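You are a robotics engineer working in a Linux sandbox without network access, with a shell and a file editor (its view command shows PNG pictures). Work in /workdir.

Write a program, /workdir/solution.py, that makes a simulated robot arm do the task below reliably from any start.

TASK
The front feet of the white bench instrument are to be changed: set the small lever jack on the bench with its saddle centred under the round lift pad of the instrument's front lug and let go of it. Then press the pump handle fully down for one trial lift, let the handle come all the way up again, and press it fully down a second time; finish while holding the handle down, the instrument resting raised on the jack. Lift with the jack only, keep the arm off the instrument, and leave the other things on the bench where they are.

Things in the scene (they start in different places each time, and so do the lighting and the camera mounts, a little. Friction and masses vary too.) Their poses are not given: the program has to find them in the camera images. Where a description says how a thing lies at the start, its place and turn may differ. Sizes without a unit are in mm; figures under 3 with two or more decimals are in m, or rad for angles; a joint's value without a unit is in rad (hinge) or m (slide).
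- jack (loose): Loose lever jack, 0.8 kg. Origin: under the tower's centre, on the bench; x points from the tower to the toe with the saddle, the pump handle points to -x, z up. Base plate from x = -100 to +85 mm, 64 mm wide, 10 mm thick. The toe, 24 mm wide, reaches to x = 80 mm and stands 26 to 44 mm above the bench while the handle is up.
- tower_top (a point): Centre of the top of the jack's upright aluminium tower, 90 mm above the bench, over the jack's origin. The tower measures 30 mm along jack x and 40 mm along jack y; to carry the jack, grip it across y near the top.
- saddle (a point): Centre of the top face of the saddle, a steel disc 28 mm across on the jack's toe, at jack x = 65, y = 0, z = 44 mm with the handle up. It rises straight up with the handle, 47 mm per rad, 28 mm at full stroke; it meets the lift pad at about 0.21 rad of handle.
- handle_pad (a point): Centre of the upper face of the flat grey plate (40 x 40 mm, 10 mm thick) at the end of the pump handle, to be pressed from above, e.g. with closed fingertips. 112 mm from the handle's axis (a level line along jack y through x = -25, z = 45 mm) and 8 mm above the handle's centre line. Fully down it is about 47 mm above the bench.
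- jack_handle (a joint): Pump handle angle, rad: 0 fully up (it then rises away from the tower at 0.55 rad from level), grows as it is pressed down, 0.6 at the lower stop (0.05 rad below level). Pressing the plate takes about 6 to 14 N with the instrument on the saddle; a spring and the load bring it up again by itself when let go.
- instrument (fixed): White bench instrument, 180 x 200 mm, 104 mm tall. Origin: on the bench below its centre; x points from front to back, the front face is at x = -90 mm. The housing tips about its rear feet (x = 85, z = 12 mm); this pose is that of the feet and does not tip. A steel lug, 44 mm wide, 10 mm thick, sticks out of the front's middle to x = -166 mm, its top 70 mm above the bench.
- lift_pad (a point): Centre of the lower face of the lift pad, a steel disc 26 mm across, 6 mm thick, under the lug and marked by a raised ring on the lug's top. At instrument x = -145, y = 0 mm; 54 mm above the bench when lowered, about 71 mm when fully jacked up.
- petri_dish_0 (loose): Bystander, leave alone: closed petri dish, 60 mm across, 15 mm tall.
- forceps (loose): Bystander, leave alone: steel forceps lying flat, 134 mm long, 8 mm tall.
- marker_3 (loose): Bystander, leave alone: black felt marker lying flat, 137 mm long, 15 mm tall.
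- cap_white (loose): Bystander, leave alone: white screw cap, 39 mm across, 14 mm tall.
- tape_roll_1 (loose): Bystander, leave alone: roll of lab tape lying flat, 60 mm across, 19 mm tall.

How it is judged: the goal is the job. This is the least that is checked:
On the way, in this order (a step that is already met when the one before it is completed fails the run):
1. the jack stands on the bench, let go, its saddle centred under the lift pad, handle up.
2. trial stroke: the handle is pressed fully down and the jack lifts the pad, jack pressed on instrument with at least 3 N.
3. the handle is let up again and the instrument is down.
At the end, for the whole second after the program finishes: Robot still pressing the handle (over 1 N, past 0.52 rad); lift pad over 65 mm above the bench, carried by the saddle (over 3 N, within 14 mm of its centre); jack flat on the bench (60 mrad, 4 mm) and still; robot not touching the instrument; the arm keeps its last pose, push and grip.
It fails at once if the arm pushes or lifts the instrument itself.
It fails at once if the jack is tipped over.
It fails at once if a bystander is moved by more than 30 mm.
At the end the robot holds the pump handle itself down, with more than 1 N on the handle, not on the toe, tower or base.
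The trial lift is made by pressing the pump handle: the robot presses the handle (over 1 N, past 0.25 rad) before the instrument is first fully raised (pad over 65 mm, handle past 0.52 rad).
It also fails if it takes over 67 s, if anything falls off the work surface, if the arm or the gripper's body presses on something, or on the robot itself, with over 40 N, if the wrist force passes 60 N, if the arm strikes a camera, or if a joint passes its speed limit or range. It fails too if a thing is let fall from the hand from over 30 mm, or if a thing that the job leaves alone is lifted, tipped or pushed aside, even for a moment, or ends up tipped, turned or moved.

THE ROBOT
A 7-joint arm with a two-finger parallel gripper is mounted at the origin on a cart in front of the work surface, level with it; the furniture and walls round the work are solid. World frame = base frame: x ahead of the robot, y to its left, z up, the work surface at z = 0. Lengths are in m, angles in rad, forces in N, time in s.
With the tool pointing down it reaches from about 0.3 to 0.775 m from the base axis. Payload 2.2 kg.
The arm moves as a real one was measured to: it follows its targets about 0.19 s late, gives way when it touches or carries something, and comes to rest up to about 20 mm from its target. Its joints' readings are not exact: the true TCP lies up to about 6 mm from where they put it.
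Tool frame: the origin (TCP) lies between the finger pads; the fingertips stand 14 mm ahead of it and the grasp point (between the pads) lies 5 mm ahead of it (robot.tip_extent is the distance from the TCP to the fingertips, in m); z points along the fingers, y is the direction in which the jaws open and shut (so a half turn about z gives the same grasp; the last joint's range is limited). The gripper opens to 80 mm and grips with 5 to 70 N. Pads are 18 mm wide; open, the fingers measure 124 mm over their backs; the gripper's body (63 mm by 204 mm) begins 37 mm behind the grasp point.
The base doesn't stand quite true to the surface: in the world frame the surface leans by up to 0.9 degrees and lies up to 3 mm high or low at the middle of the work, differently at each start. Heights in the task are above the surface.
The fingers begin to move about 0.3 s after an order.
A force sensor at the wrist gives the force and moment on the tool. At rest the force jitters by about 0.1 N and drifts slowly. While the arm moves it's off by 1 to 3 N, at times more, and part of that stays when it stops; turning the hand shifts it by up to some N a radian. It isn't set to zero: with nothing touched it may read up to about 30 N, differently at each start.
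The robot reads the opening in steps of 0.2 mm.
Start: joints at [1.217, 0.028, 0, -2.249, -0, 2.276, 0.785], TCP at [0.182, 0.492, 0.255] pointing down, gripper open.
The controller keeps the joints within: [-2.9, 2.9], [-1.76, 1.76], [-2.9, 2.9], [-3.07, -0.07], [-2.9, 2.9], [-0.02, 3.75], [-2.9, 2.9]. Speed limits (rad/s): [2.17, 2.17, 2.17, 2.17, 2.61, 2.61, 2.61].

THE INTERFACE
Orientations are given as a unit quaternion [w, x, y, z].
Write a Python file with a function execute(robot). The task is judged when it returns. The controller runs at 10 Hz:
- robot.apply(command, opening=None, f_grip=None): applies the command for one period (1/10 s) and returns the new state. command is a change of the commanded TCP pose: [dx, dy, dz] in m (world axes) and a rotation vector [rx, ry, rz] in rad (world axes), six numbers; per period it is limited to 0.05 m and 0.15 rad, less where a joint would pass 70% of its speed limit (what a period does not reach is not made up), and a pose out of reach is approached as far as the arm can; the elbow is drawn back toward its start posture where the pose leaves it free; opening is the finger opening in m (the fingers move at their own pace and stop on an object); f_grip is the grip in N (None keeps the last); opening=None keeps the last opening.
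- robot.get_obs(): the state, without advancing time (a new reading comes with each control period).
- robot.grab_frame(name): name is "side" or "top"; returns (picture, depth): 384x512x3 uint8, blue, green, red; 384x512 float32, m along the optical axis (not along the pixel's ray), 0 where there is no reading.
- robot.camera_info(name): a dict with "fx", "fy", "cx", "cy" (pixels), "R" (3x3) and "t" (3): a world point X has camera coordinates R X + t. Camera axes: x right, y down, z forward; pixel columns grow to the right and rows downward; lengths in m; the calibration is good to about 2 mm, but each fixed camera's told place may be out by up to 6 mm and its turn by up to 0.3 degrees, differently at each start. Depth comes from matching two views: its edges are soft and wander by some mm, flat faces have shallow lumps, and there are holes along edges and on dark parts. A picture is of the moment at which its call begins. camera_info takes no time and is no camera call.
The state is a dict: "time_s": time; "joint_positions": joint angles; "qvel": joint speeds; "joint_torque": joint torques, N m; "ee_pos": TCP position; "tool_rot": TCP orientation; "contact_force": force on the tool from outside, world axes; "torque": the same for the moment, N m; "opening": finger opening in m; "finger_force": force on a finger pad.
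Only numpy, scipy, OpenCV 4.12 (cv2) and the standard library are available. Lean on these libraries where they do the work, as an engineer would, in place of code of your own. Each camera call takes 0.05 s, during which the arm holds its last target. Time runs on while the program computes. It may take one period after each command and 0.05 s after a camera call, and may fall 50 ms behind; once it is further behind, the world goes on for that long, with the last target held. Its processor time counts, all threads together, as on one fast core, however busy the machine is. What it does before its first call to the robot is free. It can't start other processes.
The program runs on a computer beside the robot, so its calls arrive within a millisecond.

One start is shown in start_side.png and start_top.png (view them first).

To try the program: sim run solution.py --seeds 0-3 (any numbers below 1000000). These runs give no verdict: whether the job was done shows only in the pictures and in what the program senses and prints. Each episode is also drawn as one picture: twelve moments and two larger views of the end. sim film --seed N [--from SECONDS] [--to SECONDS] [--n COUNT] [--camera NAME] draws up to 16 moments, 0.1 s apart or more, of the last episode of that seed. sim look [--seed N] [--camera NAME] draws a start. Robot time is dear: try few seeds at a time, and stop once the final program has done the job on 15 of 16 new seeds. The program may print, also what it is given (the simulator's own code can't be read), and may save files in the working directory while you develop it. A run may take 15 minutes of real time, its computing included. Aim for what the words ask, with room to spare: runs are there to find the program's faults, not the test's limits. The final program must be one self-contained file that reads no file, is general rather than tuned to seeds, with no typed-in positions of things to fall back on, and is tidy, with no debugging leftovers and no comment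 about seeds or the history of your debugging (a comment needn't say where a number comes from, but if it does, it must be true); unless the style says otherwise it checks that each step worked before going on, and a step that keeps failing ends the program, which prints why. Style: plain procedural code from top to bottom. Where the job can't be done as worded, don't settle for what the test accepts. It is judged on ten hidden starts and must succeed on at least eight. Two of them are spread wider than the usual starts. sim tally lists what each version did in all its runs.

View /workdir/start_side.png

View /workdir/start_top.png

```bash
cd /workdir; ls -la; sim --help; nproc; python3 -c "import numpy,scipy,cv2;print(numpy.__version__,scipy.__version__,cv2.__version__)"; python3 -c "import matplotlib"
```

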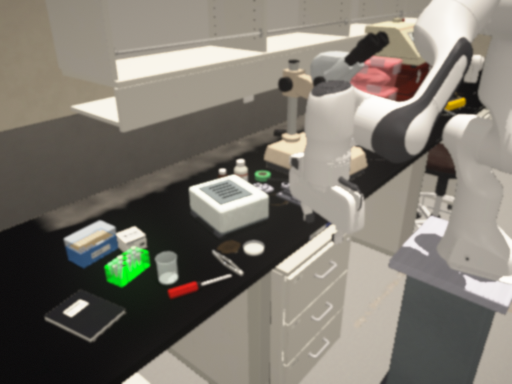

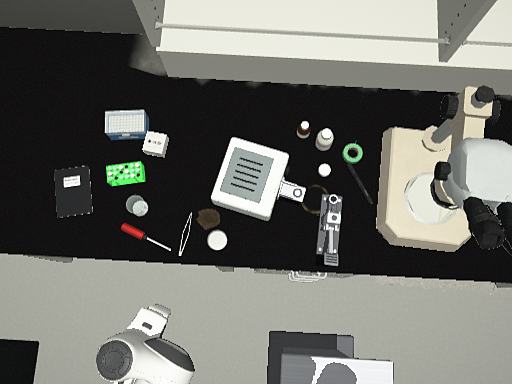

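```text
total 512
drwxr-xr-x  3 agent agent   4096 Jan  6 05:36 .
drwxr-xr-x 23 root  root    4096 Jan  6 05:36 ..
drwxr-xr-x  2 agent agent   4096 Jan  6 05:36 pics
-rw-r--r--  1 agent agent 223780 Jan  1  1970 start_side.png
-rw-r--r--  1 agent agent 283369 Jan  1  1970 start_top.png
usage: sim [-h] {run,look,film,tally} ...

positional arguments:
  {run,look,film,tally}

options:
  -h, --help            show this help message and exit
4
2.3.5 1.16.1 4.12.0
Traceback (most recent call last):
  File "<string>", line 1, in <module>
    import matplotlib
ModuleNotFoundError: No module named 'matplotlib'
```

```bash
cd /workdir; for c in run look film tally; do sim $c --help; done; ls pics; sim tally
```

```text
usage: sim run [-h] [--seeds SEEDS] [--film] program

positional arguments:
  program

options:
  -h, --help     show this help message and exit
  --seeds SEEDS
  --film
usage: sim look [-h] [--seed SEED] [--camera CAMERA]

options:
  -h, --help       show this help message and exit
  --seed SEED
  --camera CAMERA
usage: sim film [-h] [--seed SEED] [--from START] [--to STOP] [--n N]
                [--camera CAMERA]

options:
  -h, --help       show this help message and exit
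  --seed SEED
  --from START
  --to STOP
  --n N
  --camera CAMERA
usage: sim tally [-h] [program]

positional arguments:
  program

options:
  -h, --help  show this help message and exit
no runs yet
```

```bash
cd /workdir; mkdir -p data; cat > grab.py <<'E'
import numpy as np, pickle, time, os
def execute(robot):
    d={}
    for c in ("top","side"):
        d[c]=[robot.grab_frame(c) for _ in range(4)]
        d[c+"_info"]=robot.camera_info(c)
    d["obs"]=robot.get_obs()
    print(d["obs"], d["top_info"], d["side_info"], robot.tip_extent)
    pickle.dump(d,open("data/g_%d.pkl"%time.time_ns(),"wb"))
E
time sim run grab.py --seeds 0-7; ls data pics
```

```text
seed 0: ran (1.7 s)
  peaks (forces smoothed over 0.04 s; joint_speed as a share of its limit): {'wrist_N': 0.05, 'joint_speed': 0.0}
  printed:
    {'time_s': 0.4, 'joint_positions': array([ 1.21690361e+00,  3.16978364e-02,  9.73156399e-05, -2.24815120e+00,
           -1.34454468e-06,  2.27636089e+00,  7.85400711e-01]), 'qvel': array([ 5.41341240e-04, -1.35725697e-04, -1.35461412e-04,  1.90169421e-03,
            1.89614228e-03,  7.02833338e-05,  5.09781102e-04]), 'joint_torque': array([ -0.09286351, -29.93521572,  -0.0627884 ,  21.07058784,
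             0.47587984,   2.36342692,  -0.04034654]), 'ee_pos': array([0.18186425, 0.49240945, 0.2529085 ]), 'tool_rot': array([ 0.00099613,  0.82050571,  0.57163568, -0.00143161]), 'contact_force': array([  4.61852388,   9.03541547, -14.83816355]), 'torque': array([ 0.22044055, -0.26999718, -0.1023015 ]), 'finger_force': 0.0, 'opening': 0.080545} {'fx': 472.0058346672373, 'fy': 472.0058346672373, 'cx': 258.47232433185115, 'cy': 194.2110656229615, 'R': array([[-0.00420892, -0.99996472, -0.00726944],
           [-0.97828516,  0.00562386, -0.20718717],
           [ 0.20722075,  0.00623955, -0.97827431]]), 't': array([0.25225536, 0.5993294 , 1.32025075])} {'fx': 427.1880719643886, 'fy': 427.1880719643886, 'cx': 256.7891100011857, 'cy': 189.80811466632724, 'R': array([[-0.76595845, -0.64258591, -0.01977374],
           [-0.26844633,  0.34763149, -0.89838127],
           [ 0.58416112, -0.68281454, -0.43877111]]), 't': array([0.58332187, 0.15958347, 1.1890668 ])} 0.0136
seed 1: ran (1.7 s)
  peaks (forces smoothed over 0.04 s; joint_speed as a share of its limit): {'wrist_N': 0.04, 'joint_speed': 0.0}
  printed:
    {'time_s': 0.4, 'joint_positions': array([ 1.21690565e+00,  3.17137652e-02,  1.26258767e-04, -2.24814327e+00,
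           -2.25696571e-06,  2.27636390e+00,  7.85394555e-01]), 'qvel': array([ 6.86871970e-04, -9.40020433e-04,  6.22782245e-04,  5.06315185e-05,
            3.35758274e-04,  4.06042045e-04,  1.10985146e-03]), 'joint_torque': array([ -0.35692215, -29.6476151 ,  -0.30985988,  21.21088366,
             0.47898317,   2.38931716,  -0.03924188]), 'ee_pos': array([0.18184987, 0.49241739, 0.25290383]), 'tool_rot': array([ 0.00099749,  0.82049492,  0.57165115, -0.00143371]), 'contact_force': array([ 1.54538595, -8.36059107, -3.90195371]), 'torque': array([-0.09220288,  0.03247258, -0.10168918]), 'finger_force': 0.0, 'opening': 0.080545} {'fx': 472.0058346672373, 'fy': 472.0058346672373, 'cx': 258.47232433185115, 'cy': 194.2110656229615, 'R': array([[-0.01895103, -0.99981225,  0.00403926],
           [-0.98493029,  0.017974  , -0.17201531],
           [ 0.17191041, -0.00723826, -0.98508599]]), 't': array([0.243455  , 0.56450437, 1.33717774])} {'fx': 427.1880719643886, 'fy': 427.1880719643886, 'cx': 256.7891100011857, 'cy': 189.80811466632724, 'R': array([[-0.7767508 , -0.62979825,  0.00351733],
           [-0.29170525,  0.35480878, -0.88826729],
           [ 0.5581812 , -0.69098835, -0.45931346]]), 't': array([0.57806792, 0.16253566, 1.2099363 ])} 0.0136
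seed 2: ran (1.7 s)
  peaks (forces smoothed over 0.04 s; joint_speed as a share of its limit): {'wrist_N': 0.04, 'joint_speed': 0.0}
  printed:
    {'time_s': 0.4, 'joint_positions': array([ 1.21689848e+00,  3.16902119e-02,  9.79293472e-05, -2.24814850e+00,
            3.83923093e-06,  2.27636115e+00,  7.85399073e-01]), 'qvel': array([0.00138581, 0.00025996, 0.00155549, 0.00016512, 0.00025043,
           0.00042691, 0.00087308]), 'joint_torque': array([-3.28123208e-02, -2.99929384e+01,  1.66028486e-03,  2.10401552e+01,
            4.71416285e-01,  2.35546052e+00, -4.40979087e-02]), 'ee_pos': array([0.18186659, 0.49241043, 0.25291369]), 'tool_rot': array([ 0.00099148,  0.8205075 ,  0.57163312, -0.0014284 ]), 'contact_force': array([ -0.18168076,  -3.36114906, -12.68923475]), 'torque': array([ 0.12065647,  0.1834576 , -0.04337355]), 'finger_force': 0.0, 'opening': 0.080545} {'fx': 472.0058346672373, 'fy': 472.0058346672373, 'cx': 258.47232433185115, 'cy': 194.2110656229615, 'R': array([[-0.02455349, -0.99953208, -0.01824144],
           [-0.97840058,  0.02777279, -0.20484378],
           [ 0.20525454,  0.01281781, -0.97862469]]), 't': array([0.25267027, 0.57770101, 1.34345402])} {'fx': 427.1880719643886, 'fy': 427.1880719643886, 'cx': 256.7891100011857, 'cy': 189.80811466632724, 'R': array([[-0.75855844, -0.6507864 , -0.03265203],
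           [-0.26944587,  0.35890347, -0.89363707],
           [ 0.59328578, -0.66907799, -0.44760097]]), 't': array([0.61794667, 0.16262924, 1.17458049])} 0.0136
seed 3: ran (1.7 s)
  peaks (forces smoothed over 0.04 s; joint_speed as a share of its limit): {'wrist_N': 0.03, 'joint_speed': 0.0}
  printed:
    {'time_s': 0.4, 'joint_positions': array([ 1.21689823e+00,  3.16951562e-02,  9.69184153e-05, -2.24814891e+00,
           -5.23201386e-06,  2.27636913e+00,  7.85401476e-01]), 'qvel': array([ 4.60129284e-06, -1.50058127e-05, -1.58034158e-03,  1.72661300e-03,
           -1.14816596e-03, -3.52633011e-04,  5.80008578e-04]), 'joint_torque': array([  0.3680958 , -29.95742507,   0.39830577,  21.05183809,
             0.47215162,   2.36554394,  -0.04447873]), 'ee_pos': array([0.18186843, 0.49241091, 0.25291161]), 'tool_rot': array([ 0.00099357,  0.82050686,  0.57163403, -0.00142534]), 'contact_force': array([ 4.1336245 , -0.20100022,  0.29376508]), 'torque': array([-0.01086932, -0.05375051, -0.02674391]), 'finger_force': 0.0, 'opening': 0.080545} {'fx': 472.0058346672373, 'fy': 472.0058346672373, 'cx': 258.47232433185115, 'cy': 194.2110656229615, 'R': array([[-0.01217091, -0.99988079, -0.00950143],
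           [-0.97860432,  0.01386264, -0.20528371],
           [ 0.20539096,  0.00679966, -0.97865638]]), 't': array([0.24475951, 0.57702422, 1.33520663])} {'fx': 427.1880719643886, 'fy': 427.1880719643886, 'cx': 256.7891100011857, 'cy': 189.80811466632724, 'R': array([[-0.73808619, -0.67456684,  0.01372428],
           [-0.30630017,  0.31687948, -0.89764559],
           [ 0.60117301, -0.66674356, -0.4405043 ]]), 't': array([0.59491146, 0.17767181, 1.17953122])} 0.0136
seed 4: ran (1.7 s)
  peaks (forces smoothed over 0.04 s; joint_speed as a share of its limit): {'wrist_N': 0.04, 'joint_speed': 0.0}
  printed:
    {'time_s': 0.4, 'joint_positions': array([ 1.21689929e+00,  3.17135442e-02,  1.12455059e-04, -2.24814736e+00,
            1.31167779e-06,  2.27636253e+00,  7.85395348e-01]), 'qvel': array([-0.00012933, -0.00170153,  0.00010594,  0.00022161, -0.00113907,
            0.00025801, -0.00067402]), 'joint_torque': array([ -0.23054214, -29.63747113,  -0.19597855,  21.21911931,
             0.47736981,   2.38530131,  -0.0451213 ]), 'ee_pos': array([0.18185884, 0.49241208, 0.25290206]), 'tool_rot': array([ 0.00099804,  0.82050157,  0.5716416 , -0.00143652]), 'contact_force': array([-10.32604309,  -0.87705095,  -3.06892006]), 'torque': array([ 0.014673  ,  0.32063715, -0.12061642]), 'finger_force': 0.0, 'opening': 0.080545} {'fx': 472.0058346672373, 'fy': 472.0058346672373, 'cx': 258.47232433185115, 'cy': 194.2110656229615, 'R': array([[-0.07143339, -0.99744158, -0.00274927],
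           [-0.97711193,  0.07053062, -0.20069305],
           [ 0.2003735 , -0.01164984, -0.97965032]]), 't': array([0.27039273, 0.58651595, 1.32053106])} {'fx': 427.1880719643886, 'fy': 427.1880719643886, 'cx': 256.7891100011857, 'cy': 189.80811466632724, 'R': array([[-0.75180493, -0.65863912,  0.03136656],
           [-0.3108124 ,  0.31202141, -0.89779635],
           [ 0.58153676, -0.68471684, -0.43929244]]), 't': array([0.58759665, 0.20908987, 1.20226794])} 0.0136
seed 5: ran (1.7 s)
  peaks (forces smoothed over 0.04 s; joint_speed as a share of its limit): {'wrist_N': 0.04, 'joint_speed': 0.0}
  printed:
    {'time_s': 0.4, 'joint_positions': array([ 1.21690113e+00,  3.16866519e-02,  1.00660751e-04, -2.24814969e+00,
            1.36161709e-06,  2.27635834e+00,  7.85400511e-01]), 'qvel': array([ 4.55265156e-05,  6.36274805e-04, -2.12979678e-04, -3.22708794e-04,
           -4.38924192e-04,  9.34179842e-04,  1.92052583e-03]), 'joint_torque': array([ -0.13839842, -30.02122253,  -0.10344529,  21.02792898,
             0.46524619,   2.35414523,  -0.03432631]), 'ee_pos': array([0.1818639 , 0.49241061, 0.2529148 ]), 'tool_rot': array([ 0.00099235,  0.82050591,  0.5716354 , -0.00142806]), 'contact_force': array([  2.15302224, -10.43119631,  -2.05478287]), 'torque': array([-0.61686786, -0.21072854,  0.44223294]), 'finger_force': 0.0, 'opening': 0.080545} {'fx': 472.0058346672373, 'fy': 472.0058346672373, 'cx': 258.47232433185115, 'cy': 194.2110656229615, 'R': array([[-0.03617128, -0.99921101, -0.01640118],
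           [-0.97619452,  0.03884071, -0.21339087],
           [ 0.21385954,  0.00829212, -0.97682923]]), 't': array([0.25553357, 0.58112907, 1.33884745])} {'fx': 427.1880719643886, 'fy': 427.1880719643886, 'cx': 256.7891100011857, 'cy': 189.80811466632724, 'R': array([[-0.76649478, -0.64160952, -0.02868774],
           [-0.2766703 ,  0.37017345, -0.88680616],
           [ 0.57960271, -0.67179524, -0.46125031]]), 't': array([0.60493688, 0.14401429, 1.17311158])} 0.0136
seed 6: ran (1.7 s)
  peaks (forces smoothed over 0.04 s; joint_speed as a share of its limit): {'wrist_N': 0.07, 'joint_speed': 0.0}
  printed:
    {'time_s': 0.4, 'joint_positions': array([ 1.21690420e+00,  3.17099393e-02,  1.23146024e-04, -2.24814787e+00,
            1.10494625e-06,  2.27635781e+00,  7.85402159e-01]), 'qvel': array([-0.00155314,  0.00096521, -0.00042644,  0.00026605,  0.00054918,
            0.00096524,  0.00057507]), 'joint_torque': array([ -0.34284932, -29.73393165,  -0.29433702,  21.16034294,
             0.48536888,   2.38261532,  -0.03888563]), 'ee_pos': array([0.18185085, 0.49241409, 0.25290332]), 'tool_rot': array([ 0.00099844,  0.82049902,  0.57164526, -0.00143722]), 'contact_force': array([-4.51393289, 11.86033693,  1.31749689]), 'torque': array([0.30229946, 0.11812317, 0.0643691 ]), 'finger_force': 0.0, 'opening': 0.080545} {'fx': 472.0058346672373, 'fy': 472.0058346672373, 'cx': 258.47232433185115, 'cy': 194.2110656229615, 'R': array([[ 0.02348081, -0.99971995, -0.00294565],
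           [-0.98182076, -0.02250508, -0.18847155],
           [ 0.18835248,  0.00731756, -0.98207423]]), 't': array([0.21453223, 0.58418414, 1.35668042])} {'fx': 427.1880719643886, 'fy': 427.1880719643886, 'cx': 256.7891100011857, 'cy': 189.80811466632724, 'R': array([[-0.74899842, -0.66254218,  0.0062631 ],
           [-0.31079772,  0.34297461, -0.88643849],
           [ 0.5851548 , -0.66588758, -0.46280405]]), 't': array([0.59834282, 0.17554096, 1.19207133])} 0.0136
seed 7: ran (1.7 s)
  peaks (forces smoothed over 0.04 s; joint_speed as a share of its limit): {'wrist_N': 0.03, 'joint_speed': 0.0}
  printed:
    {'time_s': 0.4, 'joint_positions': array([ 1.21690333e+00,  3.16822155e-02,  1.00673301e-04, -2.24815457e+00,
           -2.16528310e-06,  2.27636428e+00,  7.85399516e-01]), 'qvel': array([-6.26834007e-05, -6.94733417e-04, -2.52856219e-04,  3.30263868e-04,
           -1.16827379e-04,  4.84124661e-04,  4.38841190e-04]), 'joint_torque': array([  0.07584115, -30.059652  ,   0.1121061 ,  21.00836857,
             0.46503427,   2.34659817,  -0.04209345]), 'ee_pos': array([0.18186302, 0.49241057, 0.25291553]), 'tool_rot': array([ 0.00099188,  0.82050434,  0.57163765, -0.00142504]), 'contact_force': array([ 2.60050325, -8.35684335,  0.75779292]), 'torque': array([-0.1831965 , -0.05366251,  0.00402176]), 'finger_force': 0.0, 'opening': 0.080545} {'fx': 472.0058346672373, 'fy': 472.0058346672373, 'cx': 258.47232433185115, 'cy': 194.2110656229615, 'R': array([[-0.0155961 , -0.9998128 ,  0.01145089],
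           [-0.9798801 ,  0.01300414, -0.19916296],
           [ 0.19897677, -0.01432667, -0.97989948]]), 't': array([0.22217337, 0.57559679, 1.32099733])} {'fx': 427.1880719643886, 'fy': 427.1880719643886, 'cx': 256.7891100011857, 'cy': 189.80811466632724, 'R': array([[-0.74345813, -0.66874838,  0.00675347],
           [-0.29435724,  0.31814078, -0.90118825],
           [ 0.60051963, -0.67198366, -0.43337528]]), 't': array([0.58301245, 0.18685253, 1.15975793])} 0.0136
8 run
data:
g_1799213815890043312.pkl
g_1799213815899211398.pkl
g_1799213816100509382.pkl
g_1799213816176181967.pkl
g_1799213825098920899.pkl
g_1799213825483542674.pkl
g_1799213825618598090.pkl
g_1799213825774214442.pkl

pics:

real	0m19.050s
user	0m0.028s
sys	0m0.003s
```

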